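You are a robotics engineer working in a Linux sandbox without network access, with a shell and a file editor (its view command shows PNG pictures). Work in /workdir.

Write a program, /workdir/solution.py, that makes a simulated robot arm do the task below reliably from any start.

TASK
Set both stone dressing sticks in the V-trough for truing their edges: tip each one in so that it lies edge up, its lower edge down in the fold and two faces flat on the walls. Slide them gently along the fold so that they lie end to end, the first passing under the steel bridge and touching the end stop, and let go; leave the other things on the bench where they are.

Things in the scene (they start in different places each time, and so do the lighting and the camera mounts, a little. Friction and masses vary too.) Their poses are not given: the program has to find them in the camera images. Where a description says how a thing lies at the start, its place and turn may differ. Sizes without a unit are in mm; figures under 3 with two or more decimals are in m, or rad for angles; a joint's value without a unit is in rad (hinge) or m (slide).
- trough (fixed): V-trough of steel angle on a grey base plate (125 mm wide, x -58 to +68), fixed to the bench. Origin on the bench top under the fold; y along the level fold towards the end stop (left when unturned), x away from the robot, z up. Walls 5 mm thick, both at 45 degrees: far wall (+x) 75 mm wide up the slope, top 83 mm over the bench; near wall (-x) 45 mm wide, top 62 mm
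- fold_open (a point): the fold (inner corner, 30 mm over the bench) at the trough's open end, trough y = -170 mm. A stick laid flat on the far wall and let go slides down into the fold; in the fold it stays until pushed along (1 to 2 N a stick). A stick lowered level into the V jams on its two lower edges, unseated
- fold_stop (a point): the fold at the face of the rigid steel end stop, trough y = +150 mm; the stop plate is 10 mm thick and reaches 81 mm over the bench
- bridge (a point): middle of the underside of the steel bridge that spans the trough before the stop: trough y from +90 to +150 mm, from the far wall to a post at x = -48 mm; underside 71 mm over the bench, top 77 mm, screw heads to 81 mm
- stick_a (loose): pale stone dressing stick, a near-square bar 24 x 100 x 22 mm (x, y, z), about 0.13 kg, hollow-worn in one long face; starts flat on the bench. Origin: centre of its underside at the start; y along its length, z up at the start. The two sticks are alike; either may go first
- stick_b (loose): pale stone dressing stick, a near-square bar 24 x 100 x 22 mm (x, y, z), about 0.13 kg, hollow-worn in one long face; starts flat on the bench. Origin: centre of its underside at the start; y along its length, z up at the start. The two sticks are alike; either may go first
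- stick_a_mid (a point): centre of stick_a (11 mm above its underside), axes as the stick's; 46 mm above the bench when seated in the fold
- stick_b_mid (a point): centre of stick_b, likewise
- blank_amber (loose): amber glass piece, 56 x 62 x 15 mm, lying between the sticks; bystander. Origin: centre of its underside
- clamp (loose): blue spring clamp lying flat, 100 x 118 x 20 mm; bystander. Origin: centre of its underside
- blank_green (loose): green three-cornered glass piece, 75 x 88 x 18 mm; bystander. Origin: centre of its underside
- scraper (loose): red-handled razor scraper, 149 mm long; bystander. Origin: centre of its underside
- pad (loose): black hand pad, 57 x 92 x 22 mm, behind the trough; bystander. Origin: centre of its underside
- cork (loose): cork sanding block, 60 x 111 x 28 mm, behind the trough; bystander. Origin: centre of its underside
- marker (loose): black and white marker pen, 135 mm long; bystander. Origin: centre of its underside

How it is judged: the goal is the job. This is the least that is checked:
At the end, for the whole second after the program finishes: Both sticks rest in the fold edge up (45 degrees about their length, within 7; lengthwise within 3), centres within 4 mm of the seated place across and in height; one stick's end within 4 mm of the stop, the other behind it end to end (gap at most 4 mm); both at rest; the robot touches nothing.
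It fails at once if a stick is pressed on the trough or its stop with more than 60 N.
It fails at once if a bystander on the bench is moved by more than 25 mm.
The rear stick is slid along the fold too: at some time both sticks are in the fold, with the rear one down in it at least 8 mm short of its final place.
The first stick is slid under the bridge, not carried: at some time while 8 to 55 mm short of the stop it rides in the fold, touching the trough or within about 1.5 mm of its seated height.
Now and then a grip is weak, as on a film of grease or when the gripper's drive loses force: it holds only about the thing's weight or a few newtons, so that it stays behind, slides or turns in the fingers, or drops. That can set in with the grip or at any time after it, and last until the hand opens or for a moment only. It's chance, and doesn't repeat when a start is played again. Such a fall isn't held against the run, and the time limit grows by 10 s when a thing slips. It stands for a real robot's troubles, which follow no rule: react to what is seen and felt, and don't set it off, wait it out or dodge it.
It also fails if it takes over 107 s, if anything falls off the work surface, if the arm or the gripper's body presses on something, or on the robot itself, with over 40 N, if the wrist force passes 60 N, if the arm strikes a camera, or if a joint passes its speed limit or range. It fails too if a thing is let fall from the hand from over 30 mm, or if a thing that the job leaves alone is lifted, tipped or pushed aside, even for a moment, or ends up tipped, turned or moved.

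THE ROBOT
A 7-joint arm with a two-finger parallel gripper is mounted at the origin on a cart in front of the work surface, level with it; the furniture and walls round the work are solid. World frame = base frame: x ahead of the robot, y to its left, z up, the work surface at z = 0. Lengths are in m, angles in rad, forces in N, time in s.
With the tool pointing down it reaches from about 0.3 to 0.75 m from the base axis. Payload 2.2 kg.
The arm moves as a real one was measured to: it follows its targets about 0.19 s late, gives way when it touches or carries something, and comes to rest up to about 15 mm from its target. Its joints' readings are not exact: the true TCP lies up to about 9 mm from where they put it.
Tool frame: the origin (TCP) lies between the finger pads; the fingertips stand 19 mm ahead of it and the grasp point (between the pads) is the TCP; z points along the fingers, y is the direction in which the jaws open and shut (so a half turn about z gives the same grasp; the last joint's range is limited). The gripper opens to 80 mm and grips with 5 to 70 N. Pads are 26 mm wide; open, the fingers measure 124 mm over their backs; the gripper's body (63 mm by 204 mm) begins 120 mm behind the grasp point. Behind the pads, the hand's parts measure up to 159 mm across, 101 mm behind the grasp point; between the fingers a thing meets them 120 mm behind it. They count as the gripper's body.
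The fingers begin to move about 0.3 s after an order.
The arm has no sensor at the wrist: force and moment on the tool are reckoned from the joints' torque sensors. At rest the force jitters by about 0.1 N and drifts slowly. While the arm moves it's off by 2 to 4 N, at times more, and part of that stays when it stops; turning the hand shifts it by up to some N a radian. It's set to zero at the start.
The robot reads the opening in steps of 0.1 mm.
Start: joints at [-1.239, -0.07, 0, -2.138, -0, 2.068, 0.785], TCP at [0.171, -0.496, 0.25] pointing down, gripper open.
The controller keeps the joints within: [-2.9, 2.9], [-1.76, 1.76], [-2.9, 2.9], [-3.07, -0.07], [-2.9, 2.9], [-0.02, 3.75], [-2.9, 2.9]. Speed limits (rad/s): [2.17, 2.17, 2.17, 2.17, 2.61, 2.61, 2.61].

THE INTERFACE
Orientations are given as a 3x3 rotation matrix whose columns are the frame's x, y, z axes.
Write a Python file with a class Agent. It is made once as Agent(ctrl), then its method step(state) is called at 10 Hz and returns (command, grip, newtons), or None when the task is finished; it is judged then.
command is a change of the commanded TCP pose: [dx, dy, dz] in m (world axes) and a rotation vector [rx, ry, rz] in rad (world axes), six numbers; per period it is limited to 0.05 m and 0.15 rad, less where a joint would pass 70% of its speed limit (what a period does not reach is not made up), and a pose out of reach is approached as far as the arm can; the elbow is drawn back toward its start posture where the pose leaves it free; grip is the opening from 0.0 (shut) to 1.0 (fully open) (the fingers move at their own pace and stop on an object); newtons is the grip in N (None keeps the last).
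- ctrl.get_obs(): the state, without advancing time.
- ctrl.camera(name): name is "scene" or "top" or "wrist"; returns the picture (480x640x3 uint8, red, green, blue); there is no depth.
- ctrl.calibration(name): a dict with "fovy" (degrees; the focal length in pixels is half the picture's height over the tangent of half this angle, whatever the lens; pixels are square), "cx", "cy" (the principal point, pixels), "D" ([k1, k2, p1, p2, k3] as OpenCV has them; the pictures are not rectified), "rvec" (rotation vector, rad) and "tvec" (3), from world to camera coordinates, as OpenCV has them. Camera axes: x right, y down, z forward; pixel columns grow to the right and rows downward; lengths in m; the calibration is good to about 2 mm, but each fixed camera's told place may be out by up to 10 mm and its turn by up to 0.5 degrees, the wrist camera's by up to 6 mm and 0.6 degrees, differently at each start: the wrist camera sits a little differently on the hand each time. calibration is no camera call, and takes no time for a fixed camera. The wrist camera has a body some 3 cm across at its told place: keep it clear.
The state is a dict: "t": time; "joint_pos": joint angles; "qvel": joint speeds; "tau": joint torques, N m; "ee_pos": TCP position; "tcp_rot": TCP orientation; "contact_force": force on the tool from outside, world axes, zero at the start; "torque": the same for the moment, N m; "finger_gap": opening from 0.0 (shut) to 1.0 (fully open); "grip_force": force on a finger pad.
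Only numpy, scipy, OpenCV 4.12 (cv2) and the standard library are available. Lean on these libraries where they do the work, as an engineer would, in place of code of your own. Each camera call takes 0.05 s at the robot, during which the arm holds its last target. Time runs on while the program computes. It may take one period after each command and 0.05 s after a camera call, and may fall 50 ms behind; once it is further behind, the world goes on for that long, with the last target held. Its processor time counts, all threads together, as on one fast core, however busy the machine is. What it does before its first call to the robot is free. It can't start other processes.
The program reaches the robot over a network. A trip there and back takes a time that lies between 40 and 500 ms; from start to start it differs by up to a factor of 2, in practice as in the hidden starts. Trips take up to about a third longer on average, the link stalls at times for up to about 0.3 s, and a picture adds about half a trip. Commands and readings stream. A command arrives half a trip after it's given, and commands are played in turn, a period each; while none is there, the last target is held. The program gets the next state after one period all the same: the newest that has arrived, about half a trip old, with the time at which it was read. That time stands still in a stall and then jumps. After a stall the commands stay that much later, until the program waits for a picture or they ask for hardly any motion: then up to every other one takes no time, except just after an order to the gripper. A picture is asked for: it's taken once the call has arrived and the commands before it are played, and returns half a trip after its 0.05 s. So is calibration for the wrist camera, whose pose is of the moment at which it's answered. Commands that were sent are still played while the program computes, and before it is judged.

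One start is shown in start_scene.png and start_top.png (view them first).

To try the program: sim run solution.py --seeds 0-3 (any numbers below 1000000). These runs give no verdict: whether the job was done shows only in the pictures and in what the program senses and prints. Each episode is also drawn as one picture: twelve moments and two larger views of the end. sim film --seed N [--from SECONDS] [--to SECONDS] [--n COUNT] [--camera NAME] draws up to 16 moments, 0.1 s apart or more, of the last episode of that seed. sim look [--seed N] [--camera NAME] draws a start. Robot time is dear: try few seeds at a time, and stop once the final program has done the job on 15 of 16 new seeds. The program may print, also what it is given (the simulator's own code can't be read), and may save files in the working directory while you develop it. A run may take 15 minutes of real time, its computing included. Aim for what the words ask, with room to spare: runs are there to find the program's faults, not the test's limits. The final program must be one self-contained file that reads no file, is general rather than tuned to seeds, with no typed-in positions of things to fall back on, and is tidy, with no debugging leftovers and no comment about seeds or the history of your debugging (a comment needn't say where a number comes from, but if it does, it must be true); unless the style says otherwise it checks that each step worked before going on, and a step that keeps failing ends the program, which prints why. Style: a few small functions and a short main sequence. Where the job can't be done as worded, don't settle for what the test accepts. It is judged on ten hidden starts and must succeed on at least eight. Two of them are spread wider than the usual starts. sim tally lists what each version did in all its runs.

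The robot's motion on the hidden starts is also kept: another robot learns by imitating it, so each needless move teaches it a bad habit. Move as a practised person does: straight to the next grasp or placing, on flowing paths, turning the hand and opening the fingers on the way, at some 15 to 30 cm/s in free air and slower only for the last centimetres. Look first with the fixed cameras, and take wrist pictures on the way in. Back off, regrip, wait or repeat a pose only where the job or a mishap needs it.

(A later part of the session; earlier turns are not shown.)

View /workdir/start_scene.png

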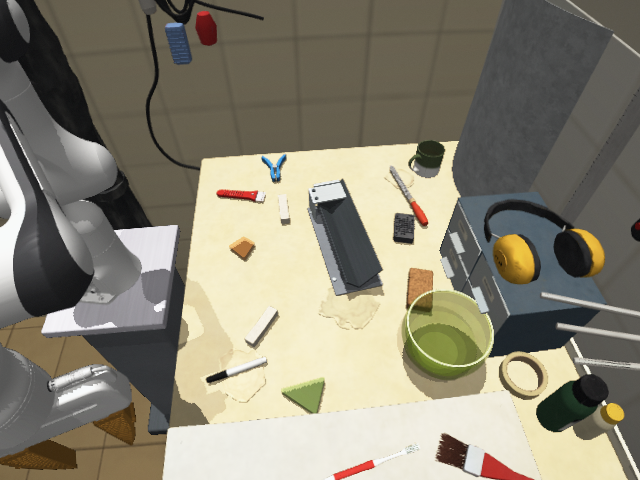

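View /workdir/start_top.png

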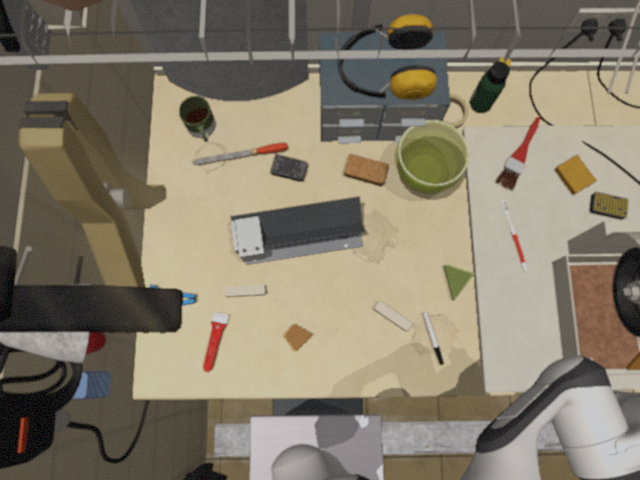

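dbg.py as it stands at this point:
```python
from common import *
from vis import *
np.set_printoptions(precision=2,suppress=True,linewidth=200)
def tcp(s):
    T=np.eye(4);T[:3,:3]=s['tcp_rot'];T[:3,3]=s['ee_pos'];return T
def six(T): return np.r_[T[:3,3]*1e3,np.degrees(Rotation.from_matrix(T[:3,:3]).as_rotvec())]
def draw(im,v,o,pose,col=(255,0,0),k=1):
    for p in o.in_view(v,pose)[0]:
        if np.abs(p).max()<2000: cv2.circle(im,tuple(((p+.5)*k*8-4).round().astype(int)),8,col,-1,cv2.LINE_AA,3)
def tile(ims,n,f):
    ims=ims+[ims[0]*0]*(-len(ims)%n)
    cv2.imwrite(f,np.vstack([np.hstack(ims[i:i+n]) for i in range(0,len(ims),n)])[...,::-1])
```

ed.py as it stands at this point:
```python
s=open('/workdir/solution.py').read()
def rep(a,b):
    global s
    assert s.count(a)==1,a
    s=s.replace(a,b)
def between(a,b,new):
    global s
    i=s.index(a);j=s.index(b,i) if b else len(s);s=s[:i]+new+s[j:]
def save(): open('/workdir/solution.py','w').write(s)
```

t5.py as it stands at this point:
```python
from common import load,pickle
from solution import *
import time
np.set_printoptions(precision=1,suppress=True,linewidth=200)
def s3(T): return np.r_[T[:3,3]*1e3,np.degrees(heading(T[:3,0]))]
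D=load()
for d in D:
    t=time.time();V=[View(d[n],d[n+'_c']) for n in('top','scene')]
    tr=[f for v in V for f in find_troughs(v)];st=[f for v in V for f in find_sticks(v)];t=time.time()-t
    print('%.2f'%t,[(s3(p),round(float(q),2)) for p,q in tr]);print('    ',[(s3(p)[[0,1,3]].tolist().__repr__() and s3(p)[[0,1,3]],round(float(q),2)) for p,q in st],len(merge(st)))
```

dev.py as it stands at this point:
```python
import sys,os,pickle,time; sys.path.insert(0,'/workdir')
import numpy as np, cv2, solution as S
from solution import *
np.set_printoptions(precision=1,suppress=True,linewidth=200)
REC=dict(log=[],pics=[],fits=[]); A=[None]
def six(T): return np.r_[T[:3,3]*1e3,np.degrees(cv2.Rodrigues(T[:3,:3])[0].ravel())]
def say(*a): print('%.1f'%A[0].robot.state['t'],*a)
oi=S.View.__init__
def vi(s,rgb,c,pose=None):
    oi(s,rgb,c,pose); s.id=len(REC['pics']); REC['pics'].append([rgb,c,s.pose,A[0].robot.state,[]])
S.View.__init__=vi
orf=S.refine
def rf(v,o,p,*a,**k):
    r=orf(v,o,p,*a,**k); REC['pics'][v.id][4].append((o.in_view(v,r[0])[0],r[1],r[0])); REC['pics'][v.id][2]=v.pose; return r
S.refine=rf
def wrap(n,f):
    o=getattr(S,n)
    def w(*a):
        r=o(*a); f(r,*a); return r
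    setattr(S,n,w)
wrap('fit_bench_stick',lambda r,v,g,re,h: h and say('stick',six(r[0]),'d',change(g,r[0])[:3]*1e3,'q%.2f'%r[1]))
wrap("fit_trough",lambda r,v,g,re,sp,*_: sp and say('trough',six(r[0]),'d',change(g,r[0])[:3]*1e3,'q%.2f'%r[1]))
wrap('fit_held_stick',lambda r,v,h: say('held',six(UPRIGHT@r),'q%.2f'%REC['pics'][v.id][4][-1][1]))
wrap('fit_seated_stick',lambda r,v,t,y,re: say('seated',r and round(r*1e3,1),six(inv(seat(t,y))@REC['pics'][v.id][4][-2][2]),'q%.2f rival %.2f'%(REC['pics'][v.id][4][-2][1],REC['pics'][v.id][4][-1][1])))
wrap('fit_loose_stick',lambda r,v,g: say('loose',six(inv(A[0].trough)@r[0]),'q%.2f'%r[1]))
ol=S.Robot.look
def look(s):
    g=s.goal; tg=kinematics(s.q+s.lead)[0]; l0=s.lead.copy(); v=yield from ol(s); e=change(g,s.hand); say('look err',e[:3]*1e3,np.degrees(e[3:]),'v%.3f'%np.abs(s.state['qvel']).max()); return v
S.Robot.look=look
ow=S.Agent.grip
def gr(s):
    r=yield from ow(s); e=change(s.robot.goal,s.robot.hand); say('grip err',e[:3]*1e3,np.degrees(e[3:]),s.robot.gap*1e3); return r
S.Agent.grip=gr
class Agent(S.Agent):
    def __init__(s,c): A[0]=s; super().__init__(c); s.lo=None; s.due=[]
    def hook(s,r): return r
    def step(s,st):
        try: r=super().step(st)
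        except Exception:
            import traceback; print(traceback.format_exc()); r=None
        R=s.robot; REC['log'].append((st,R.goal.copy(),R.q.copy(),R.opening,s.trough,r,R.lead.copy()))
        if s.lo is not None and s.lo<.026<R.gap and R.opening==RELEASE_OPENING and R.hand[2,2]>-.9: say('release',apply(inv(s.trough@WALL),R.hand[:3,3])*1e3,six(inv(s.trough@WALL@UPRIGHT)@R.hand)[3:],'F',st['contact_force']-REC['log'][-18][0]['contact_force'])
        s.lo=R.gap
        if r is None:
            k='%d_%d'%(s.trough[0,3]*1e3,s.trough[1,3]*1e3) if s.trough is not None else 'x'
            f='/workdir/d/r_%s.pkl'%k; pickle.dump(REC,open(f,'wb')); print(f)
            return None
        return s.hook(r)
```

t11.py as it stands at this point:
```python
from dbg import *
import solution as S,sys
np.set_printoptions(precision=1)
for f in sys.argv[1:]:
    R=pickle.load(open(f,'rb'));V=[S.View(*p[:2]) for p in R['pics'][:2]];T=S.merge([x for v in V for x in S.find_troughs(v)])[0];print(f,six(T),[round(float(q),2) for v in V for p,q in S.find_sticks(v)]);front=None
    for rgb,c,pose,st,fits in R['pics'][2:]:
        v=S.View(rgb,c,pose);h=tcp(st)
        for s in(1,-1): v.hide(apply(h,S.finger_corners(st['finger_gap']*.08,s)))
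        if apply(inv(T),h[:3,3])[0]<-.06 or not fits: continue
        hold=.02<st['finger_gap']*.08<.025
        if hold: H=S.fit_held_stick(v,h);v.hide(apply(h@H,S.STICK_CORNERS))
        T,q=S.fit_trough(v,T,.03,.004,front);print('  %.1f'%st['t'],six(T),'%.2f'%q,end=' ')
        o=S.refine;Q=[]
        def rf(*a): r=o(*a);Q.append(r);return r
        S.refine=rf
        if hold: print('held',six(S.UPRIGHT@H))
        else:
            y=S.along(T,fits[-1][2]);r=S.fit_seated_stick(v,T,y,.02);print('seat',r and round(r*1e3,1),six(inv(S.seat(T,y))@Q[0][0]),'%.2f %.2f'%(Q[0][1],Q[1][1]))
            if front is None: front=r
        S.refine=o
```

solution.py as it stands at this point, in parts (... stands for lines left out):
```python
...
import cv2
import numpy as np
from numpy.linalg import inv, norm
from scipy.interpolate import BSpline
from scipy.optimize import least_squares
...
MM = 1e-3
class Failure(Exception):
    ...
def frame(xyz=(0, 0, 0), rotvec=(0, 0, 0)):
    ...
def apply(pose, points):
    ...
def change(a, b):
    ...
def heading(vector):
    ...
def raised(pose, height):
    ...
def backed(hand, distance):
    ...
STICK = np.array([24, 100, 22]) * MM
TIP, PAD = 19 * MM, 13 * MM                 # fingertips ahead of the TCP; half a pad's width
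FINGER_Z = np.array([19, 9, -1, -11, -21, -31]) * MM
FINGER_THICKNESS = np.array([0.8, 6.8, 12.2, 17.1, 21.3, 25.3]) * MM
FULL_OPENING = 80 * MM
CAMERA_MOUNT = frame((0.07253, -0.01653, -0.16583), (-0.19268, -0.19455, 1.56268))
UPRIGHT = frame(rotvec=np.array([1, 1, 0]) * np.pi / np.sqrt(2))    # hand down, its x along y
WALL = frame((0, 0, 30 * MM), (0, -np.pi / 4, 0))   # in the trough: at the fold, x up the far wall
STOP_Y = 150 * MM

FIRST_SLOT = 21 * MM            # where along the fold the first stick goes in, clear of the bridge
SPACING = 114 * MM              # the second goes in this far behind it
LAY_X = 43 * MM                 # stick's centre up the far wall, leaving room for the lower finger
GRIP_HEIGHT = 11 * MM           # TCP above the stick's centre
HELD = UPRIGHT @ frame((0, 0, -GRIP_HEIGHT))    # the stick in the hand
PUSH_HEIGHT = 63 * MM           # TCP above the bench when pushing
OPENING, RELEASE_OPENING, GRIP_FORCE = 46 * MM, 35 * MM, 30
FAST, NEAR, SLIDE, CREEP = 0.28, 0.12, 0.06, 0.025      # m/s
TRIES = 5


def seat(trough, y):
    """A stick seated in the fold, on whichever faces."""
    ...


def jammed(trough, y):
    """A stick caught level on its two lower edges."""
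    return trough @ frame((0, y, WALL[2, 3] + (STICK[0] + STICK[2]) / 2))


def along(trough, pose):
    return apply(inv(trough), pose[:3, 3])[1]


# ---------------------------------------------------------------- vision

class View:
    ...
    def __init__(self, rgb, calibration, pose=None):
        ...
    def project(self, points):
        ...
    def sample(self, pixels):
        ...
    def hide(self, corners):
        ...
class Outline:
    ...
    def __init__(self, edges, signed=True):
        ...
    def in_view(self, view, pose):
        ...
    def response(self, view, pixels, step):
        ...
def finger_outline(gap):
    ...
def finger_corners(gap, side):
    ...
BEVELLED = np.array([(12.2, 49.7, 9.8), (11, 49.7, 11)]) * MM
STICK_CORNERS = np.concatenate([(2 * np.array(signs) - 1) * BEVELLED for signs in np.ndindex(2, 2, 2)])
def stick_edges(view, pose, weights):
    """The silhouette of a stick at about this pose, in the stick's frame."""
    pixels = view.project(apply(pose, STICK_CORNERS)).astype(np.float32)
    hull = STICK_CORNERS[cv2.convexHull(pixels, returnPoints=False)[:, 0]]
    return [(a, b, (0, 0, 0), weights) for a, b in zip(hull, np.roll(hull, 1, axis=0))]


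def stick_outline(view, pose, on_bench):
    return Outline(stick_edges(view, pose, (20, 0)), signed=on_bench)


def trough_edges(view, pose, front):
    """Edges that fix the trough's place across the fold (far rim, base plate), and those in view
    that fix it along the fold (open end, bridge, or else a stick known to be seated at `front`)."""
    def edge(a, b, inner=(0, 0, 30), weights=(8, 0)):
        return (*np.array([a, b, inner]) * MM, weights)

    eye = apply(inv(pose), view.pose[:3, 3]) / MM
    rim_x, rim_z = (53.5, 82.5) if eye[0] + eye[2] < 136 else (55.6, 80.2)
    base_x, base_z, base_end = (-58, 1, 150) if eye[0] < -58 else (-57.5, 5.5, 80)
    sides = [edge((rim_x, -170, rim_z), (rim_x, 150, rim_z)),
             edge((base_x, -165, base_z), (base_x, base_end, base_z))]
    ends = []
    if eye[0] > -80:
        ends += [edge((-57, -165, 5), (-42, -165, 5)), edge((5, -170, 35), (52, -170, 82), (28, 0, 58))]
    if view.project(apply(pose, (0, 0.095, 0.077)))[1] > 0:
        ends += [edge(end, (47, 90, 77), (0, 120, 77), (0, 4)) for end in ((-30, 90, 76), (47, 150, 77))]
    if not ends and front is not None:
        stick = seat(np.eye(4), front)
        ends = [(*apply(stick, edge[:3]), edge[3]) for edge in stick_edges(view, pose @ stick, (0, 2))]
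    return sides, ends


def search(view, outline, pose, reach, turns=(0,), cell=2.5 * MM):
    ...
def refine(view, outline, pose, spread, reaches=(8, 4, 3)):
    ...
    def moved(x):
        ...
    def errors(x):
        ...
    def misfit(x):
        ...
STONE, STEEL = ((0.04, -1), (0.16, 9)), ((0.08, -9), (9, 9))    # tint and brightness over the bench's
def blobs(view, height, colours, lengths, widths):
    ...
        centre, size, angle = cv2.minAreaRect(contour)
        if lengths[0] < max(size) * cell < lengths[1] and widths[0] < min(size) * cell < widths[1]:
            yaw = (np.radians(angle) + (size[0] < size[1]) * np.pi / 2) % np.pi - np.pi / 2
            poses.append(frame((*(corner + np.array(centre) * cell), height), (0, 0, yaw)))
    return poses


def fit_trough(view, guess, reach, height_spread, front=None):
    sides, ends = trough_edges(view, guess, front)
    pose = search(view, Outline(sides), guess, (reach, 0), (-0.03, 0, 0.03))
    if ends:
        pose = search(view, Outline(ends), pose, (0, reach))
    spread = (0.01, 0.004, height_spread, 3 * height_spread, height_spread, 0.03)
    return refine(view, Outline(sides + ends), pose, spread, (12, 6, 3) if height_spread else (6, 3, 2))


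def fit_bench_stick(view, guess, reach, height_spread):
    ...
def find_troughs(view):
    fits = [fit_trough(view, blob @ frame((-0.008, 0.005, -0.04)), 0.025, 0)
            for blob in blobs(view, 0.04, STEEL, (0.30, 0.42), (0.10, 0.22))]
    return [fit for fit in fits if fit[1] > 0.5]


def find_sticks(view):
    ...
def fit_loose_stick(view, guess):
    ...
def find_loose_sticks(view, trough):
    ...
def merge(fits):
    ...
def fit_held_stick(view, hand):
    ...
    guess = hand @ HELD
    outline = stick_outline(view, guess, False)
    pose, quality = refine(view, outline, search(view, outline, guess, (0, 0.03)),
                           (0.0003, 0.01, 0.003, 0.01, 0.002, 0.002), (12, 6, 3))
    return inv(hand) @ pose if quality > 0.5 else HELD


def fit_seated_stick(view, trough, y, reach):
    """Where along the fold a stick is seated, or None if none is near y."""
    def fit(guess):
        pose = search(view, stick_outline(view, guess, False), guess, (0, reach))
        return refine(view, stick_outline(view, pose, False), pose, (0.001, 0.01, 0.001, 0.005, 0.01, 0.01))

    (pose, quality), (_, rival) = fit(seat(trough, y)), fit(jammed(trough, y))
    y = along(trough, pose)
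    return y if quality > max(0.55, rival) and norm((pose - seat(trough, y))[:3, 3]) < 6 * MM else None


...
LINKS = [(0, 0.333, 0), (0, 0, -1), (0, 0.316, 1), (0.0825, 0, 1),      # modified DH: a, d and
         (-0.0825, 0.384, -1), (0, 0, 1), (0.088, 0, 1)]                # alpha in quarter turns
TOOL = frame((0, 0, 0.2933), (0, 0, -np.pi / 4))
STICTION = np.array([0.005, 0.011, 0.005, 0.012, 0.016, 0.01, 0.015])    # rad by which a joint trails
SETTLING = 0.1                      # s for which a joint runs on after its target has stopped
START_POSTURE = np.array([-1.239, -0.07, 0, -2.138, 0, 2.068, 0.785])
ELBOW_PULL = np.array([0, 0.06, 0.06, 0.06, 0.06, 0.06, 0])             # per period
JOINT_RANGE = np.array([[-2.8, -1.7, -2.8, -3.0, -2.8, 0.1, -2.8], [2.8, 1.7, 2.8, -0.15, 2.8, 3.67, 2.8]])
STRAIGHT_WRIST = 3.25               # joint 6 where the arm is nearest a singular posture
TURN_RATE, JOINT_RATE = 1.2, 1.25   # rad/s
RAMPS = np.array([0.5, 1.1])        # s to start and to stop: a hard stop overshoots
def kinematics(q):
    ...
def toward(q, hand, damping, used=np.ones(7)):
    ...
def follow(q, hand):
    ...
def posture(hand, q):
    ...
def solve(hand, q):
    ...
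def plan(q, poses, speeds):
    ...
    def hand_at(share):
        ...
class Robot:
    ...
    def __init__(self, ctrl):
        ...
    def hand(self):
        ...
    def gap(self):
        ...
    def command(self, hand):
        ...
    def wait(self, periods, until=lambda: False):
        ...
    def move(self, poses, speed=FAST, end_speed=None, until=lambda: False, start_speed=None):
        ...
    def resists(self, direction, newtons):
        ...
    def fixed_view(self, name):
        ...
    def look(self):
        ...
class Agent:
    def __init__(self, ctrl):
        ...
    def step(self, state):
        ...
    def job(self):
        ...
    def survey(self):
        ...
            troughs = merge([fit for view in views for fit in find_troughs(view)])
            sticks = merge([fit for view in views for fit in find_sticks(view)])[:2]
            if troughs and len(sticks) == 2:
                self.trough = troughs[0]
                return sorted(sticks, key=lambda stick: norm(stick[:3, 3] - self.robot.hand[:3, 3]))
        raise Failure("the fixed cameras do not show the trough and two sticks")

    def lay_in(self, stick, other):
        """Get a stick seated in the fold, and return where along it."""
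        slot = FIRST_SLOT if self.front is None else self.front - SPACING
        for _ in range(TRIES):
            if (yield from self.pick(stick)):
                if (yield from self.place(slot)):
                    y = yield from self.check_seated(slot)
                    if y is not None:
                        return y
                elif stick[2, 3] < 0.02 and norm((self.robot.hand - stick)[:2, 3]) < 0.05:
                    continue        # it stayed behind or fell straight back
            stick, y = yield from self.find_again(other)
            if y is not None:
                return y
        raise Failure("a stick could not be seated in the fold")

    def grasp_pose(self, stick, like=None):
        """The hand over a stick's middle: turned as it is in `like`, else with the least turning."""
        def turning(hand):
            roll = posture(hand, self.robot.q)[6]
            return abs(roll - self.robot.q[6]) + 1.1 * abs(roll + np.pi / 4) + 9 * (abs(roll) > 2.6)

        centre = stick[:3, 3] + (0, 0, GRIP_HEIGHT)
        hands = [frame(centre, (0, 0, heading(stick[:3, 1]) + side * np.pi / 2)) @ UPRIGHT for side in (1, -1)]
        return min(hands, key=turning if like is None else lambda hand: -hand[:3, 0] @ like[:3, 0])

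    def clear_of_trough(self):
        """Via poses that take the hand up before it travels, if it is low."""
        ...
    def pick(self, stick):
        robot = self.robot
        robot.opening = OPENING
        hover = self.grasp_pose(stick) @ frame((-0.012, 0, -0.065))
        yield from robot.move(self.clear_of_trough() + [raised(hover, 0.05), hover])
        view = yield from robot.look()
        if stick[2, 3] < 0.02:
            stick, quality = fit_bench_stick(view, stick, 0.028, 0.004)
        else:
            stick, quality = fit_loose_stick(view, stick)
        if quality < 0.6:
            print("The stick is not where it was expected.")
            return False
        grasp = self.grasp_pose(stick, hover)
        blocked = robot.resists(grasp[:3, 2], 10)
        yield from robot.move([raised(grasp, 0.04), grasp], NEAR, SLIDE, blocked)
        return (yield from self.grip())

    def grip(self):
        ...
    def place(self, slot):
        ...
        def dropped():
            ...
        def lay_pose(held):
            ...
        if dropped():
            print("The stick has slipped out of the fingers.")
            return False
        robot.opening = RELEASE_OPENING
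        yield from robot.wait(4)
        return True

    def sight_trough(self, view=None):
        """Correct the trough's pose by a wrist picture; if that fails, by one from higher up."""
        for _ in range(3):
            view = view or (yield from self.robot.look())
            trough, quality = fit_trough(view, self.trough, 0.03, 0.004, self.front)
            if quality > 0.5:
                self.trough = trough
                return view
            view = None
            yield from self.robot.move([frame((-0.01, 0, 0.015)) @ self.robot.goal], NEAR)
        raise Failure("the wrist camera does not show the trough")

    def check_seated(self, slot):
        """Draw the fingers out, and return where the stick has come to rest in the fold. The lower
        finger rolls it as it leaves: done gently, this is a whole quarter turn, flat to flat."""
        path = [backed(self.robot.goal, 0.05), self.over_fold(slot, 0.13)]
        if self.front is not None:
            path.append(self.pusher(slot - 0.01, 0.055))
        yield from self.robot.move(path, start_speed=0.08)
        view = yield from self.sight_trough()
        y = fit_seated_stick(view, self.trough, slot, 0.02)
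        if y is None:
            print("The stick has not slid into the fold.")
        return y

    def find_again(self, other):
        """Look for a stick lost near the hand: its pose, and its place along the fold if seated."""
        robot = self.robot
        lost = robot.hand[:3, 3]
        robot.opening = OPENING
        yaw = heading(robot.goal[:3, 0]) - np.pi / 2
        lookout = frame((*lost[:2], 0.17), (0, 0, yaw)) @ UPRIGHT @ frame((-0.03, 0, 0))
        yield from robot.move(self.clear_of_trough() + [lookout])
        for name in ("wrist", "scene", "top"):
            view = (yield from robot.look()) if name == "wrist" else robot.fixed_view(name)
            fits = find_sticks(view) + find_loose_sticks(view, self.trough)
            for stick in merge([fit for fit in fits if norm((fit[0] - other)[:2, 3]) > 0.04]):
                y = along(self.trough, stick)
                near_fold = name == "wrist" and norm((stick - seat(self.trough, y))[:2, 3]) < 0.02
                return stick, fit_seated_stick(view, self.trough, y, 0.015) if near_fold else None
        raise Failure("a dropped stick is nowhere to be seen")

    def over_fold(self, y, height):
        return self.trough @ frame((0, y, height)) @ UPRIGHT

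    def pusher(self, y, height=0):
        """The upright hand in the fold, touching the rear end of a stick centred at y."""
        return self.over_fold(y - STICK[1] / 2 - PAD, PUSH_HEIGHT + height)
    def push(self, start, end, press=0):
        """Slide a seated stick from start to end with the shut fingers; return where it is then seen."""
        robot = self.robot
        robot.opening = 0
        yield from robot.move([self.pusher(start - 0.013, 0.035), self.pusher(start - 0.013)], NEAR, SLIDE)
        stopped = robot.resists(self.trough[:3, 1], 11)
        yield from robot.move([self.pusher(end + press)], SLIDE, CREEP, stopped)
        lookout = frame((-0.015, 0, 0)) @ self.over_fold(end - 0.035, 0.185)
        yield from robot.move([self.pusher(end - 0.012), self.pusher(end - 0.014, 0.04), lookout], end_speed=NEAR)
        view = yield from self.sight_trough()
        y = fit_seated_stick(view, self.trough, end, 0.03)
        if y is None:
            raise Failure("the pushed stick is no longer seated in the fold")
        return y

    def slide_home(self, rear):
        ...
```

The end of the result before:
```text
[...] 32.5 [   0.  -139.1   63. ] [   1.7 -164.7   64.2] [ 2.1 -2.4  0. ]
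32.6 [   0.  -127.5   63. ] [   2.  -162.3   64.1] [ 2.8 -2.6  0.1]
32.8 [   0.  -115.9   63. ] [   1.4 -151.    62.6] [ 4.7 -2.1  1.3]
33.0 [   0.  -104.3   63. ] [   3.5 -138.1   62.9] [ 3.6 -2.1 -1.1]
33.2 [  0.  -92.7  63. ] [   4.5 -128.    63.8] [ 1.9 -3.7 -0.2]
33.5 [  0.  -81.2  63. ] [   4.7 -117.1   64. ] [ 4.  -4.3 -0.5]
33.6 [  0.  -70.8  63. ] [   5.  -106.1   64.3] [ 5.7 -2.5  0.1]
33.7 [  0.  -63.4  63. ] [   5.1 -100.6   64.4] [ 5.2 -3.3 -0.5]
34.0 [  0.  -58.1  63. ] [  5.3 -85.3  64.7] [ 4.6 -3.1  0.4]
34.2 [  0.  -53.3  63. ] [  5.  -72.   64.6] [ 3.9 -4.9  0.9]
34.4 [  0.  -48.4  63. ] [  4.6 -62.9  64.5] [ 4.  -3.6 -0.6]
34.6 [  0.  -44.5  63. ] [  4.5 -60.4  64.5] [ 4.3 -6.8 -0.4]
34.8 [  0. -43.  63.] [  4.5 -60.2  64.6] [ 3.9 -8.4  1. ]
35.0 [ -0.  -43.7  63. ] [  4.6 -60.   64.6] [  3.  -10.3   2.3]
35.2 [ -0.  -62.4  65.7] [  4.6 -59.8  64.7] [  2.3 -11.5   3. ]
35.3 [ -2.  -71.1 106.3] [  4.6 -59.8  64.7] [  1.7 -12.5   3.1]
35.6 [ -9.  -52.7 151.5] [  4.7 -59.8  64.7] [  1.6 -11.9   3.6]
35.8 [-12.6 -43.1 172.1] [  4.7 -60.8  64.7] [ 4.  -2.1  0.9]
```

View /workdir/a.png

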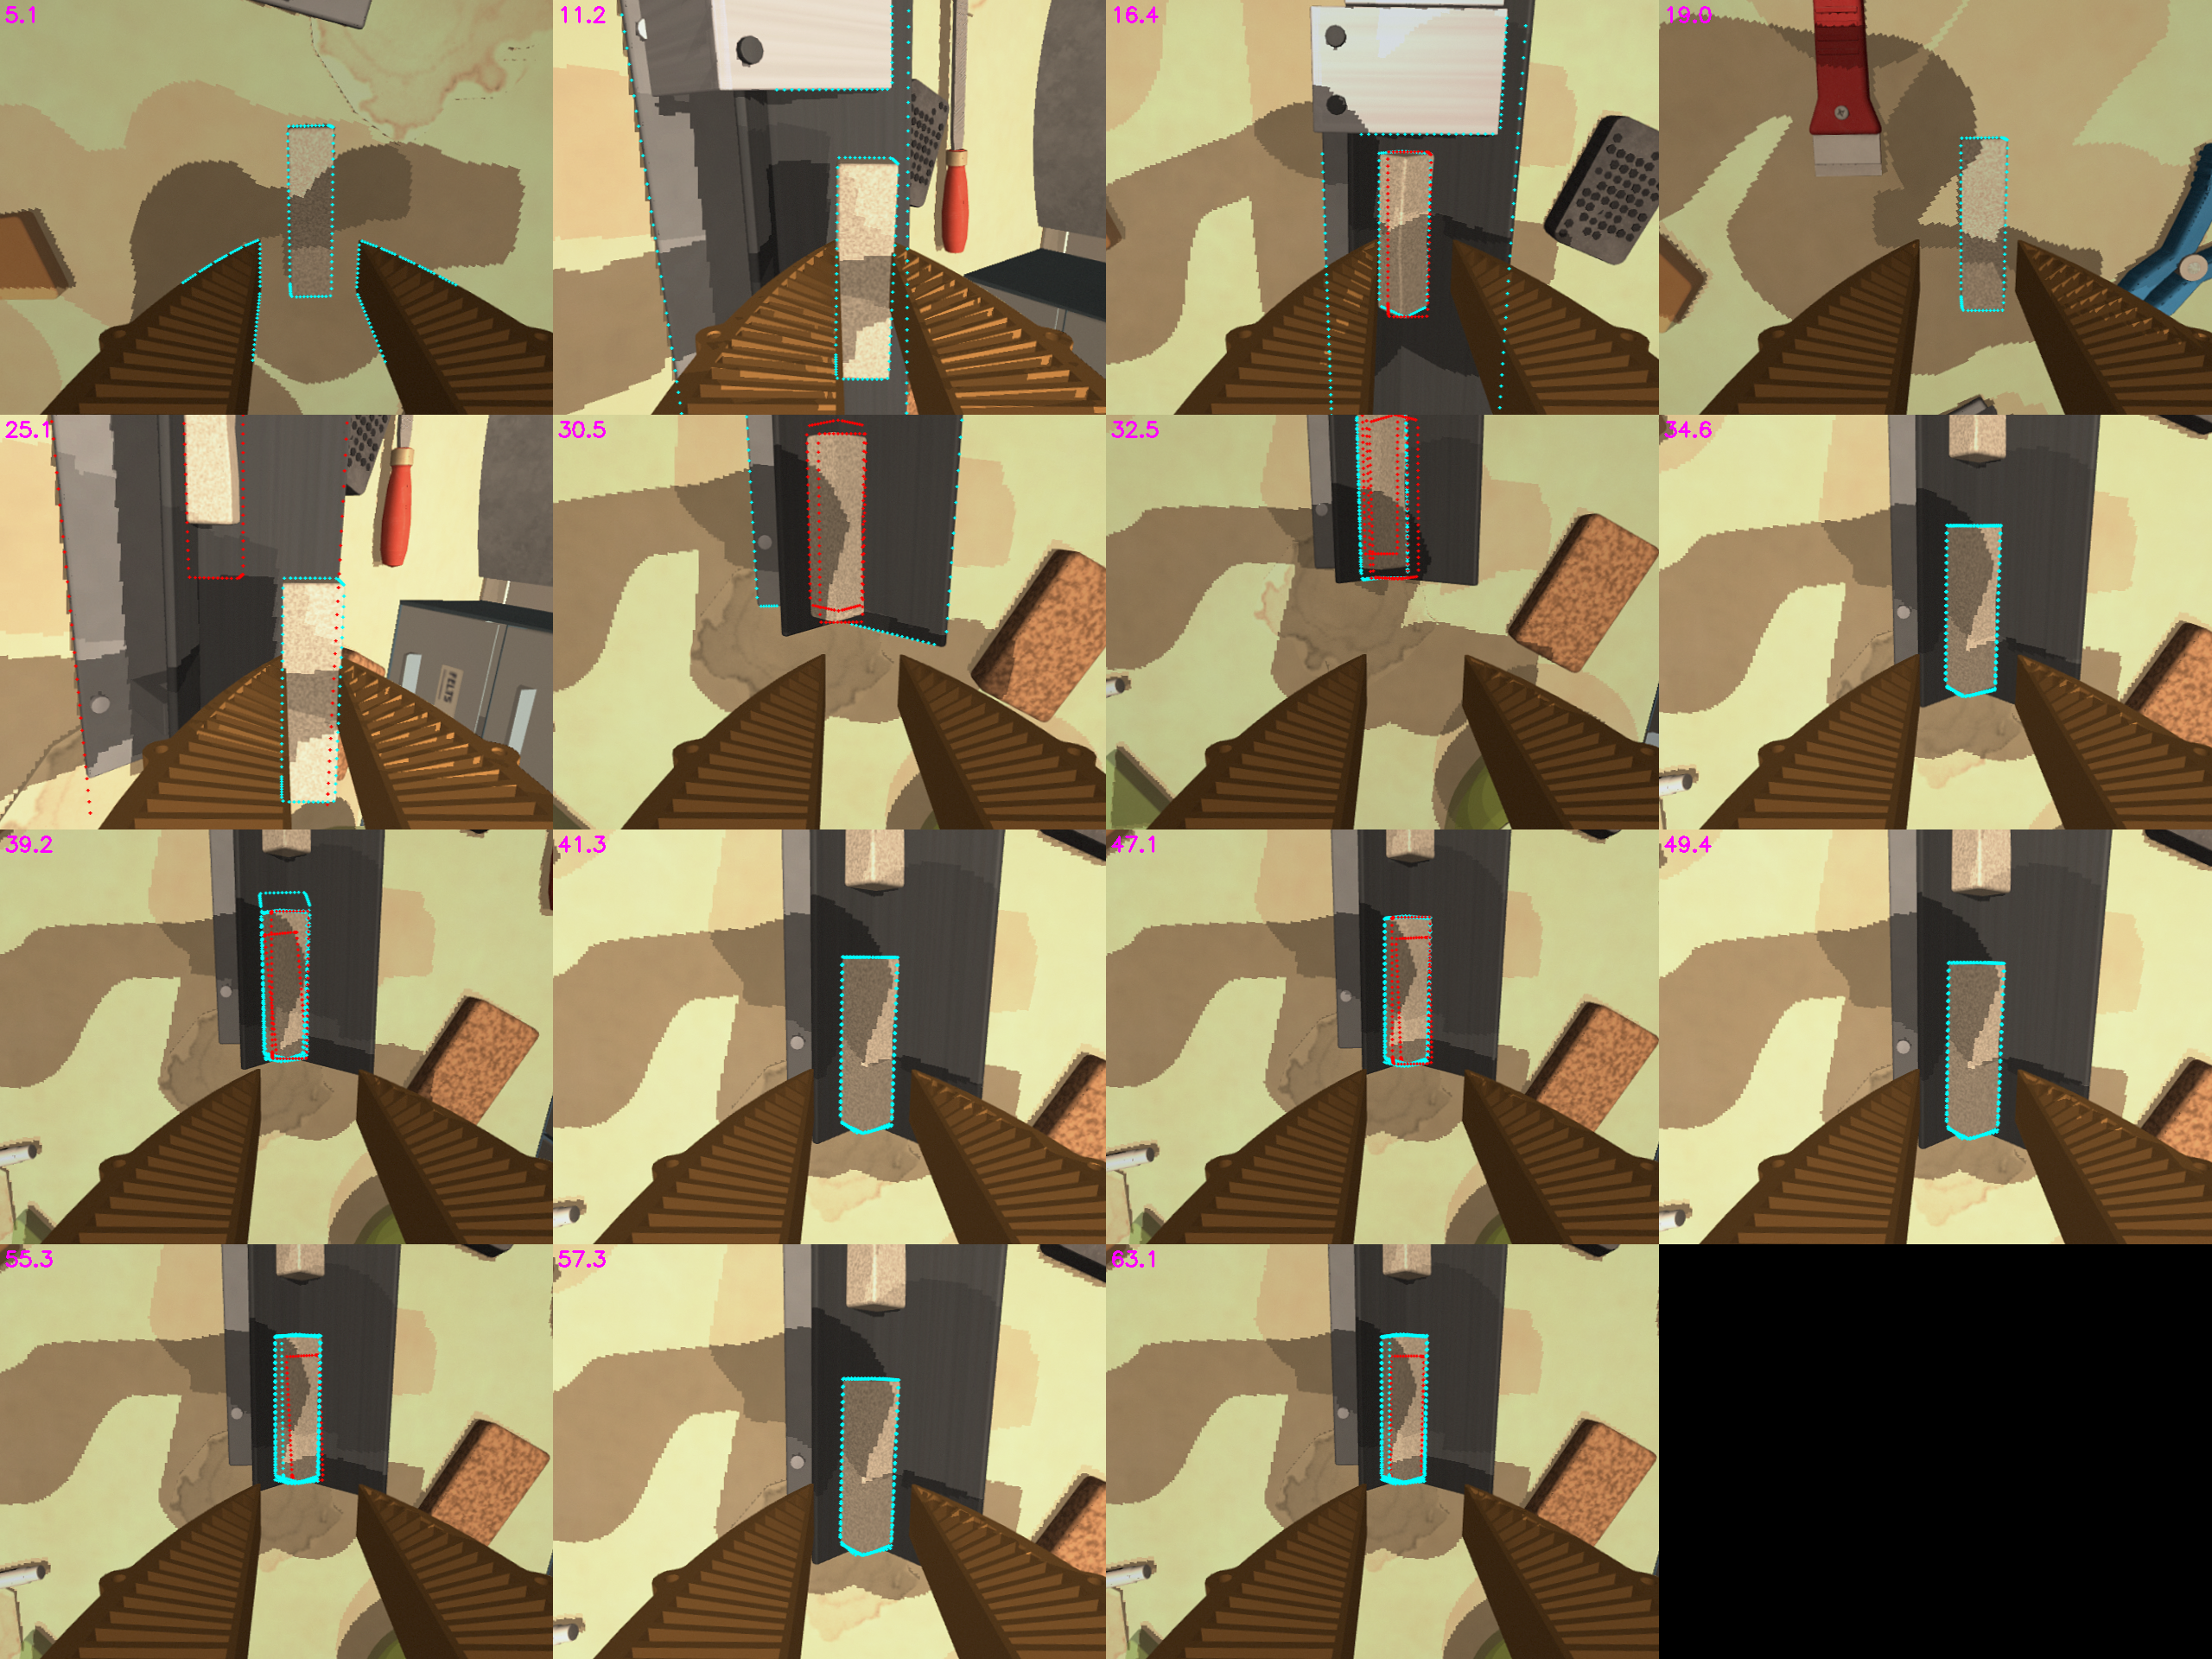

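```bash
cd /workdir && export OMP_NUM_THREADS=1; cat > t17.py <<'EOF'
from dbg import *
import solution as S,sys,itertools
from multiprocessing import Pool
np.set_printoptions(precision=2)
src=open('solution.py').read()
P=[]
for f in 'r_621_120 r_622_40 r_593_13 r_604_-5 r_640_-47 r_621_39 r_612_82 r_638_-41'.split():
    R=pickle.load(open('d/%s.pkl'%f,'rb'))
    for rgb,c,pose,st,fits in R['pics'][2:8+2]:
        if len(fits)==3 and st['tcp_rot'][2,2]<-.95 and fits[1][1]>.6 and fits[0][1]>.6 and fits[0][2][2,3]<.02 and fits[1][2][2,3]>.03:
            v=S.View(rgb,c,pose);h=tcp(st)
            for s in(1,-1): v.hide(apply(h,S.finger_corners(st['finger_gap']*.08,s)))
            T=fits[0][2];y=S.along(T,fits[1][2]);T=S.frame(T[:3,3]*[1,1,0],(0,0,S.heading(T[:3,0])));P.append((v,T,y))
print(len(P))
def trial(a):
    rim,base,bx=a
    ns={};exec(src.replace('(55.6, 80.2)',str(rim)).replace('(-57.5, 5.5, 80)',str(base+(80,))).replace('(47, 90, 77)','(%s, 90, 77)'%bx).replace('(47, 150, 77)','(%s, 150, 77)'%bx),ns)
    o=[]
    for v,T,y in P:
        for _ in range(2): T,q=ns['fit_trough'](v,T,.02,.004)
        g=S.seat(T,y);p=S.search(v,S.stick_outline(v,g,False),g,(0,.02));p,q2=S.refine(v,S.stick_outline(v,p,False),p,(.003,.01,.003,.005,.01,.01))
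        o.append((y>.01,q,T[2,3]*1e3,six(T)[3],*(S.apply(inv(T),p[:3,3])-S.seat(np.eye(4),0)[:3,3])[[0,2]]*1e3))
    o=np.array(o);return a,o[o[:,0]>0,1:].mean(0),o[o[:,0]==0,1:].mean(0)
for r in Pool(4).imap(trial,list(itertools.product([(55.6,80.2),(56.5,79.5),(56.5,81)],[(-57.5,5.5),(-58,6),(-58,8),(-57,4)],[47,45,43.5]))): print(*r)
EOF
python3 t17.py; python3 - <<'EOF'
from dbg import *
import solution as S
R=pickle.load(open('d/r_621_39.pkl','rb'));v=S.View(*R['pics'][6][:3])
for p in((245,60),(245,150),(245,220),(320,60),(40,300),(370,330)): print(p,v.maps[p[1]-3:p[1]+3,p[0]-3:p[0]+3].mean((0,1)))
R=pickle.load(open('d/r_621_120.pkl','rb'));v=S.View(*R['pics'][5][:3])
for p in((305,220),(350,220),(300,400),(150,250)): print(p,v.maps[p[1]-3:p[1]+3,p[0]-3:p[0]+3].mean((0,1)))
EOF
```

```text
14
((55.6, 80.2), (-57.5, 5.5), 47) [ 0.77 -2.36 -1.69 -1.47  6.02] [ 0.98 -1.93 -0.99 -2.61  3.32]
((55.6, 80.2), (-57.5, 5.5), 45) [ 1.    1.26 -0.83 -1.96  2.95] [ 1.   -1.91 -1.01 -2.6   3.27]
((55.6, 80.2), (-57.5, 5.5), 43.5) [ 1.   -0.22 -0.52 -2.43  4.7 ] [ 1.   -1.98 -0.91 -2.64  3.43]
((55.6, 80.2), (-58, 6), 47) [ 0.77 -4.4  -1.62 -1.74  7.91] [ 0.98 -3.12 -0.94 -3.01  4.48]
((55.6, 80.2), (-58, 6), 45) [ 0.99  0.03 -0.87 -2.32  3.97] [ 1.   -3.09 -0.96 -2.99  4.33]
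((55.6, 80.2), (-58, 6), 43.5) [ 1.   -1.32 -0.58 -2.78  5.57] [ 1.   -3.16 -0.87 -3.04  4.65]
((55.6, 80.2), (-58, 8), 47) [ 0.77 -5.03 -1.62 -1.91  8.38] [ 0.98 -3.62 -0.93 -3.16  4.79]
((55.6, 80.2), (-58, 8), 45) [ 0.99 -0.6  -0.9  -2.52  4.59] [ 1.   -3.6  -0.95 -3.15  4.71]
((55.6, 80.2), (-58, 8), 43.5) [ 1.   -1.81 -0.61 -2.96  5.99] [ 1.   -3.66 -0.85 -3.19  4.96]
((55.6, 80.2), (-57, 4), 47) [ 0.78 -0.68 -1.68 -1.03  4.56] [ 0.98 -0.53 -1.02 -2.15  2.09]
((55.6, 80.2), (-57, 4), 45) [ 1.    2.74 -0.75 -1.52  1.8 ] [ 1.   -0.52 -1.04 -2.14  2.09]
((55.6, 80.2), (-57, 4), 43.5) [ 1.    1.21 -0.49 -2.    3.5 ] [ 1.   -0.59 -0.95 -2.2   2.46]
((56.5, 79.5), (-57.5, 5.5), 47) [ 0.82 -1.07 -1.86 -1.51  4.66] [ 0.98 -3.5  -0.98 -2.43  4.64]
((56.5, 79.5), (-57.5, 5.5), 45) [ 1.   -0.55 -0.65 -1.89  4.81] [ 1.   -3.5  -0.98 -2.43  4.59]
((56.5, 79.5), (-57.5, 5.5), 43.5) [ 0.95 -1.93 -0.03 -2.33  6.38] [ 0.99 -3.57 -0.93 -2.46  4.81]
((56.5, 79.5), (-58, 6), 47) [ 0.81 -2.34 -1.89 -1.88  5.82] [ 0.98 -4.69 -0.95 -2.79  5.55]
((56.5, 79.5), (-58, 6), 45) [ 1.   -1.7  -0.65 -2.22  5.74] [ 1.   -4.68 -0.95 -2.8   5.57]
((56.5, 79.5), (-58, 6), 43.5) [ 0.96 -3.13 -0.09 -2.69  7.4 ] [ 0.99 -4.75 -0.87 -2.83  5.8 ]
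((56.5, 79.5), (-58, 8), 47) [ 0.81 -2.97 -1.89 -2.07  6.33] [ 0.98 -5.16 -0.94 -2.96  6.09]
((56.5, 79.5), (-58, 8), 45) [ 1.   -2.29 -0.64 -2.4   6.28] [ 1.   -5.15 -0.95 -2.95  5.97]
((56.5, 79.5), (-58, 8), 43.5) [ 0.97 -3.6  -0.15 -2.86  7.76] [ 1.   -5.22 -0.88 -2.98  6.19]
((56.5, 79.5), (-57, 4), 47) [ 0.81  0.59 -1.82 -1.08  3.3 ] [ 0.98 -2.08 -1.02 -1.96  3.45]
((56.5, 79.5), (-57, 4), 45) [ 1.    0.86 -0.65 -1.46  3.61] [ 1.   -2.08 -1.01 -1.96  3.4 ]
((56.5, 79.5), (-57, 4), 43.5) [ 0.94 -0.49  0.09 -1.88  5.21] [ 0.98 -2.14 -0.97 -2.    3.65]
((56.5, 81), (-57.5, 5.5), 47) [ 0.83 -1.78 -1.65 -1.44  5.4 ] [ 0.98 -4.61 -1.   -2.28  5.47]
((56.5, 81), (-57.5, 5.5), 45) [ 1.   -2.1  -0.7  -1.88  6.16] [ 1.   -4.62 -0.96 -2.3   5.59]
((56.5, 81), (-57.5, 5.5), 43.5) [ 0.88 -2.87  0.37 -2.21  7.34] [ 0.98 -4.65 -0.94 -2.31  5.63]
((56.5, 81), (-58, 6), 47) [ 0.83 -3.08 -1.66 -1.79  6.51] [ 0.98 -5.76 -0.95 -2.66  6.39]
((56.5, 81), (-58, 6), 45) [ 1.   -3.23 -0.7  -2.23  7.15] [ 1.   -5.78 -0.91 -2.68  6.5 ]
((56.5, 81), (-58, 6), 43.5) [ 0.89 -4.12  0.33 -2.59  8.46] [ 0.98 -5.81 -0.88 -2.69  6.54]
((56.5, 81), (-58, 8), 47) [ 0.83 -3.74 -1.69 -1.99  7.13] [ 0.98 -6.26 -0.95 -2.81  6.79]
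((56.5, 81), (-58, 8), 45) [ 1.   -3.77 -0.7  -2.4   7.59] [ 1.   -6.27 -0.91 -2.83  6.9 ]
((56.5, 81), (-58, 8), 43.5) [ 0.9  -4.6   0.27 -2.74  8.78] [ 0.98 -6.3  -0.88 -2.84  6.89]
((56.5, 81), (-57, 4), 47) [ 0.85 -0.18 -1.58 -1.    4.07] [ 0.98 -3.19 -1.03 -1.83  4.25]
((56.5, 81), (-57, 4), 45) [ 1.   -0.68 -0.69 -1.45  5.  ] [ 1.   -3.22 -0.98 -1.85  4.42]
((56.5, 81), (-57, 4), 43.5) [ 0.87 -1.44  0.47 -1.76  6.15] [ 0.98 -3.23 -0.98 -1.86  4.4 ]
(245, 60) [-0.19  5.44]
(245, 150) [-0.08  4.39]
(245, 220) [-0.05  3.94]
(320, 60) [-0.07  4.47]
(40, 300) [-0.3  5. ]
(370, 330) [-0.21  4.93]
(305, 220) [-0.16  4.52]
(350, 220) [-0.01  3.51]
(300, 400) [-0.66  3.88]
(150, 250) [-0.28  5.07]
```

```bash
cd /workdir && export OMP_NUM_THREADS=1; cat > e7.py <<'EOF'
from ed import *
rep("(-57.5, 5.5, 80)","(-56.5, 3.5, 80)")
rep("edge(end, (47, 90, 77), (0, 120, 77), (0, 4)) for end in ((-30, 90, 76), (47, 150, 77))","edge(end, (45, 90, 77), (0, 120, 77), (0, 4)) for end in ((-30, 90, 76), (45, 150, 77))")
rep("stick_edges(view, pose @ stick, (0, 2))","stick_edges(view, pose @ stick, (-5, 0.5))")
rep('''def fit_seated_stick(view, trough, y, reach):''','''def fit_seated_stick(view, trough, y):''')
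rep("guess, (0, reach))\n        return refine","guess, (0, 0.035))\n        return refine")
between('    def lay_in','    def grasp_pose','''    def lay_in(self, stick, other):
        """Get a stick seated in the fold, and return where along it."""
        slot = FIRST_SLOT if self.front is None else self.front - SPACING
        for _ in range(TRIES):
            if not (yield from self.pick(stick)):
                last_seen = stick
            elif (yield from self.place(slot)):
                y = fit_seated_stick((yield from self.draw_out(slot)), self.trough, slot)
                if y is not None:
                    return y
                print("The stick has not slid into the fold.")
                last_seen = seat(self.trough, slot)
            else:
                last_seen = self.robot.hand
                if on_bench(stick) and norm((last_seen - stick)[:2, 3]) < 0.03:
                    continue        # it stayed behind or fell straight back
            stick, y = yield from self.find_again(last_seen, other)
            if y is not None:
                return y
        raise Failure("a stick could not be seated in the fold")

''')
rep('''def along(''','''def on_bench(stick):
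    return stick[2, 3] < 0.02


def along(''')
rep("def stick_outline(view, pose, on_bench):","def stick_outline(view, pose, against_bench):");rep("signed=on_bench","signed=against_bench")
rep("centre = stick[:3, 3] + (0, 0, GRIP_HEIGHT)","centre = stick[:3, 3] + (0, 0, GRIP_HEIGHT + (0 if on_bench(stick) else 4 * MM))")
rep('''        robot.opening = OPENING
        hover = self.grasp''','''        robot.opening = OPENING if on_bench(stick) else NARROW_OPENING
        hover = self.grasp''')
rep("        if stick[2, 3] < 0.02:\n","        if on_bench(stick):\n")
import ed; ed.s=ed.s.replace('RELEASE_OPENING','NARROW_OPENING')
rep("46 * MM, 35 * MM, 30","46 * MM, 36 * MM, 30")
between('    def sight_trough','    def over_fold','''    def refit_trough(self, view):
        trough, quality = fit_trough(view, self.trough, 0.03, 0.004, self.front)
        if quality > 0.5:
            self.trough = trough
        return quality > 0.5

    def sight_trough(self, view=None):
        """Correct the trough's pose by a wrist picture; if that fails, by one from higher up."""
        for _ in range(3):
            view = view or (yield from self.robot.look())
            if self.refit_trough(view):
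                return view
            view = None
            yield from self.robot.move([frame((-0.01, 0, 0.015)) @ self.robot.goal], NEAR)
        raise Failure("the wrist camera does not show the trough")

    def draw_out(self, slot):
        """Take the fingers away and return a picture of the stick. The lower finger rolls it as it
        leaves: done gently, this is a whole quarter turn, from one flat face to the next."""
        path = [backed(self.robot.goal, 0.05), self.over_fold(slot, 0.13)]
        if self.front is not None:
            path.append(self.pusher(slot - 0.01, 0.055))
        yield from self.robot.move(path, start_speed=0.08)
        return (yield from self.sight_trough())

    def find_again(self, last_seen, other):
        """Look for a lost stick: its pose, and its place along the fold if it is seated."""
        robot = self.robot
        robot.opening = OPENING
        yaw = heading(robot.goal[:3, 0]) - np.pi / 2
        lookout = frame((*last_seen[:2, 3], 0.17), (0, 0, yaw)) @ UPRIGHT @ frame((-0.04, 0, 0))
        yield from robot.move(self.clear_of_trough() + [lookout])
        close_up = yield from robot.look()
        self.refit_trough(close_up)
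        for name in ("wrist", "scene", "top"):
            view = close_up if name == "wrist" else robot.fixed_view(name)
            fits = find_sticks(view) + find_loose_sticks(view, self.trough)
            for stick in merge([fit for fit in fits if norm((fit[0] - other)[:2, 3]) > 0.04]):
                y = along(self.trough, stick)
                near_fold = norm((stick - seat(self.trough, y))[:2, 3]) < 0.025
                return stick, fit_seated_stick(close_up, self.trough, y) if near_fold else None
        raise Failure("a dropped stick is nowhere to be seen")

''')
rep('''        view = yield from self.sight_trough()
        y = fit_seated_stick(view, self.trough, end, 0.03)
''','''        y = fit_seated_stick((yield from self.sight_trough()), self.trough, end)
''')
save()
EOF
python3 e7.py; sed -i 's/RELEASE_OPENING/NARROW_OPENING/; s/lambda r,v,t,y,re: say/lambda r,v,t,y: say/' dev.py; sed -i 's/fit_seated_stick(v,T,y,.02)/fit_seated_stick(v,T,y)/; s/R\[.pics.\]\[2:\]/R["pics"][2:9]/' t11.py;  python3 t11.py d/r_621_120.pkl d/r_621_39.pkl d/r_593_13.pkl d/r_683_0.pkl d/r_604_-5.pkl d/r_640_-47.pkl d/r_638_-41.pkl; python3 t5.py | grep -v '^  '
```

```text
d/r_621_120.pkl [612.  129.7   0.    0.    0.   -6.5] [1.0, 1.0, 0.99, 1.0]
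  11.1 [624.7 146.1  11.   -1.3  -0.   -4.2] 1.00 held [ -0.2  -2.8 -13.2   0.4   0.    0.1]
  16.3 [623.7 122.1   2.7  -1.1  -0.2  -4.8] 1.00 seat 33.8 [ 2.   8.5 -0.5  0.   0.   0.1] 0.95 0.56
  17.0 [622.  120.5   3.9  -1.   -0.4  -5.1] 1.00 seat 33.7 [ 2.1 -1.7 -0.4  0.  -0.   0.1] 0.97 0.60
  24.9 [619.4 130.4   2.9  -0.4  -0.4  -5. ] 0.86 held [ -0.1  -2.7 -16.7   0.    0.    0.1]
  30.2 [614.5 123.4  -1.2  -1.2  -0.3  -5. ] 1.00 seat -83.6 [-1.   0.1  0.6 -0.   0.  -0.2] 0.90 0.42
d/r_621_39.pkl [617.   40.2   0.    0.    0.    5.9] [0.92, 1.0, 0.76, 0.8]
  11.2 [620.6  52.5   4.1  -0.9  -0.1   7.9] 0.88 held [  0.3   0.9 -12.3   0.2   0.    0.1]
  16.4 [620.8  41.6   3.2  -1.2  -0.3   7.8] 1.00 seat 26.7 [-0.9 -0.4  0.9 -0.1 -0.  -0.6] 0.89 0.54
  25.1 [619.1  51.5   2.   -1.7  -0.5   7.8] 0.69 held [-0.4 -1.3 -9.7  0.   0.   0.2]
  30.5 [620.1  40.3   0.5  -1.7  -0.5   7.6] 1.00 seat -111.7 [-0.5  0.5  2.6 -0.   0.  -0.1] 0.94 0.47
  32.5 [616.5  37.   -2.   -1.8  -0.6   7.3] 1.00 seat -112.1 [-0.8  5.2  1.9  0.   0.1  0.1] 0.94 0.62
d/r_593_13.pkl [590.   26.1   0.    0.    0.   -0.9] [1.0, 1.0, 1.0, 1.0]
  11.6 [594.6  23.6   4.2  -0.9  -0.1   1.1] 1.00 held [ -0.1  -8.8 -16.8   0.4   0.    0.1]
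  16.7 [594.4  15.8   4.7  -0.8  -0.2   1. ] 1.00 seat 20.9 [-1.8 -0.3  0.6  0.1 -0.  -0.2] 0.95 0.67
  25.9 [590.4  26.4   3.2  -0.5  -0.6   1.3] 0.58 held [ -0.3   2.  -11.8   0.4   0.    0.1]
  31.2 [590.7  15.5   1.9  -1.4  -0.5   1. ] 1.00 seat -91.4 [-1.5 -0.   1.1 -0.  -0.  -0.2] 0.95 0.40
  37.6 [593.   15.6   4.   -1.1  -0.5   0.8] 1.00 seat -2.4 [-1.1 -0.4  1.4 -0.   0.  -0.2] 0.77 0.60
d/r_683_0.pkl [678.5  10.2   0.    0.    0.   -2.7] [1.0, 1.0, 1.0, 1.0]
  10.9 [689.2   7.8   5.8  -1.2  -0.   -2.2] 0.93 held [ -0.4  -7.5 -18.    0.6  -0.   -0.1]
  15.0 [685.8  12.5   4.9  -0.9  -0.1  -1.8] 0.95 seat None [ 0.  -0.7  0.  -0.  -0.1 -0.1] 0.69 0.91
  18.4 [685.8  -0.1   1.8  -1.8  -0.2  -2.2] 1.00 seat None [ 0.3 -0.2 -1.7 -0.   0.3 -0.1] 0.92 1.00
  20.5 [683.8   0.2   4.5  -1.6  -0.3  -2. ] 1.00 seat None [ 0.9  0.1  2.3 -0.   0.  -0.2] 0.63 1.00
  26.0 [685.5  11.3   4.3  -0.7  -0.3  -2. ] 0.92 held [ -0.2   2.6 -12.6   0.1   0.1   0.1]
  30.1 [684.6  11.9   3.4  -0.6  -0.3  -1.9] 0.93 seat 20.9 [ -1.1 -17.9  -0.5   0.1   0.4  -0.1] 0.74 0.63
d/r_604_-5.pkl [599.2   8.7   0.    0.    0.   -8.4] [1.0, 1.0, 0.62, 1.0, 1.0]
  11.8 [605.6   5.7   4.   -0.8   0.   -6.9] 0.93 held [ -0.   -3.2 -13.5   0.2   0.    0.1]
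  17.0 [608.4  -4.1   5.3  -1.1  -0.1  -6.9] 1.00 seat 23.6 [-1.4  0.   1.8 -0.1 -0.1 -0.3] 0.84 0.54
  25.4 [602.3   3.8   3.   -1.   -0.4  -7.1] 0.60 held [ 0.1  1.1 -9.4 -0.1  0.   0.1]
  30.7 [599.8  -2.7   1.3  -1.3  -0.3  -7. ] 1.00 seat -91.6 [-1.2  0.1  0.4 -0.1 -0.  -0.2] 0.93 0.50
  37.4 [603.4  -5.7   2.9  -1.3  -0.3  -7.2] 0.99 seat 0.1 [-0.9 -0.8  0.7 -0.  -0.  -0.1] 0.74 0.32
d/r_640_-47.pkl [622.  -43.6   0.    0.    0.  -11.2] [1.0, 1.0, 1.0, 1.0]
  11.2 [641.9 -37.5   4.9  -0.9   0.   -9.8] 0.95 held [ -0.4   3.5 -10.7   0.2   0.    0.1]
  16.3 [643.  -46.3   4.7  -1.1  -0.1  -9.7] 1.00 seat 30.3 [-1.3 -0.7  1.8 -0.1  0.  -0.3] 0.85 0.55
  25.6 [639.5 -40.5   3.5  -1.2  -0.4  -9.9] 0.59 held [ -0.2  -4.5 -15.3   0.4   0.    0.1]
  30.7 [636.7 -44.5   1.3  -1.3  -0.3  -9.7] 1.00 seat -85.8 [-1.1  0.2  1.7 -0.  -0.  -0.1] 0.93 0.42
  37.3 [639.8 -47.6   2.6  -1.3  -0.3 -10. ] 1.00 seat -0.8 [-1.4 -1.4  1.3  0.  -0.  -0.1] 0.76 0.40
d/r_638_-41.pkl [631.2 -35.5   0.    0.    0.   -5. ] [1.0, 0.62, 1.0, 0.96, 0.96]
  10.4 [644.5 -30.4   4.2  -0.9  -0.   -3.8] 0.93 held [  0.2   4.1 -11.1  -0.    0.    0.1]
  14.3 [640.8 -28.6   2.   -0.7  -0.1  -4. ] 0.91 seat 20.7 [-1.2 -0.1 -1.  -0.   0.8  1.2] 0.69 0.65
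  22.8 [643.9 -30.3   3.1  -0.5  -0.4  -3.6] 0.73 held [ -0.1  -2.3 -10.2  -0.3   0.    0.1]
  28.0 [640.8 -40.6   0.1  -1.3  -0.4  -4.3] 1.00 seat -111.4 [-0.8 -0.2  2.4 -0.   0.  -0.1] 0.88 0.45
  34.2 [638.3 -40.4   0.5  -1.1  -0.4  -4.2] 1.00 seat 1.0 [-1.2  0.9  1.7 -0.   0.   0. ] 0.90 0.53
0.11 [(array([638.6, -56. ,   0. , -10.1]), 1.0), (array([650. , -68.4,   0. ,  -9.8]), 0.87)]
0.11 [(array([678.9, -26.5,   0. , -11.8]), 1.0), (array([672.1, -18.5,   0. , -11.6]), 0.87)]
0.12 [(array([621.4,  -8.9,   0. ,  -2. ]), 1.0), (array([607.8,  -2.2,   0. ,  -1.6]), 1.0)]
0.12 [(array([607.2,  81.2,   0. , -10.4]), 1.0), (array([605.6,  83.1,   0. ,  -9.7]), 0.71)]
0.11 [(array([629.5, -35.2,   0. ,  -6.1]), 0.96), (array([633. , -35.9,   0. ,  -5. ]), 1.0)]
0.10 [(array([648.2,  16.7,   0. , -10.3]), 0.99), (array([651.4,  19.2,   0. ,  -9.2]), 0.87)]
0.11 [(array([677.4,   5.3,   0. ,  -2.9]), 1.0), (array([679.9,  15.1,   0. ,  -2.7]), 1.0)]
0.11 [(array([614.9, 128.3,   0. ,  -6.5]), 1.0), (array([609. , 131.1,   0. ,  -6.4]), 0.96)]
0.12 [(array([612.9,  40.9,   0. ,   5.8]), 0.99), (array([621. ,  39.6,   0. ,   6.4]), 1.0)]
0.11 [(array([597.8,  22.5,   0. ,  -0.8]), 1.0), (array([582.5,  29.9,   0. ,  -0.3]), 1.0)]
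0.11 [(array([595.8,   4.8,   0. ,  -8.3]), 1.0), (array([602.7,  12.8,   0. ,  -8. ]), 0.87)]
0.13 [(array([621.3, -41.4,   0. , -10.8]), 1.0), (array([623.9, -45.1,   0. , -10.7]), 0.95)]
```

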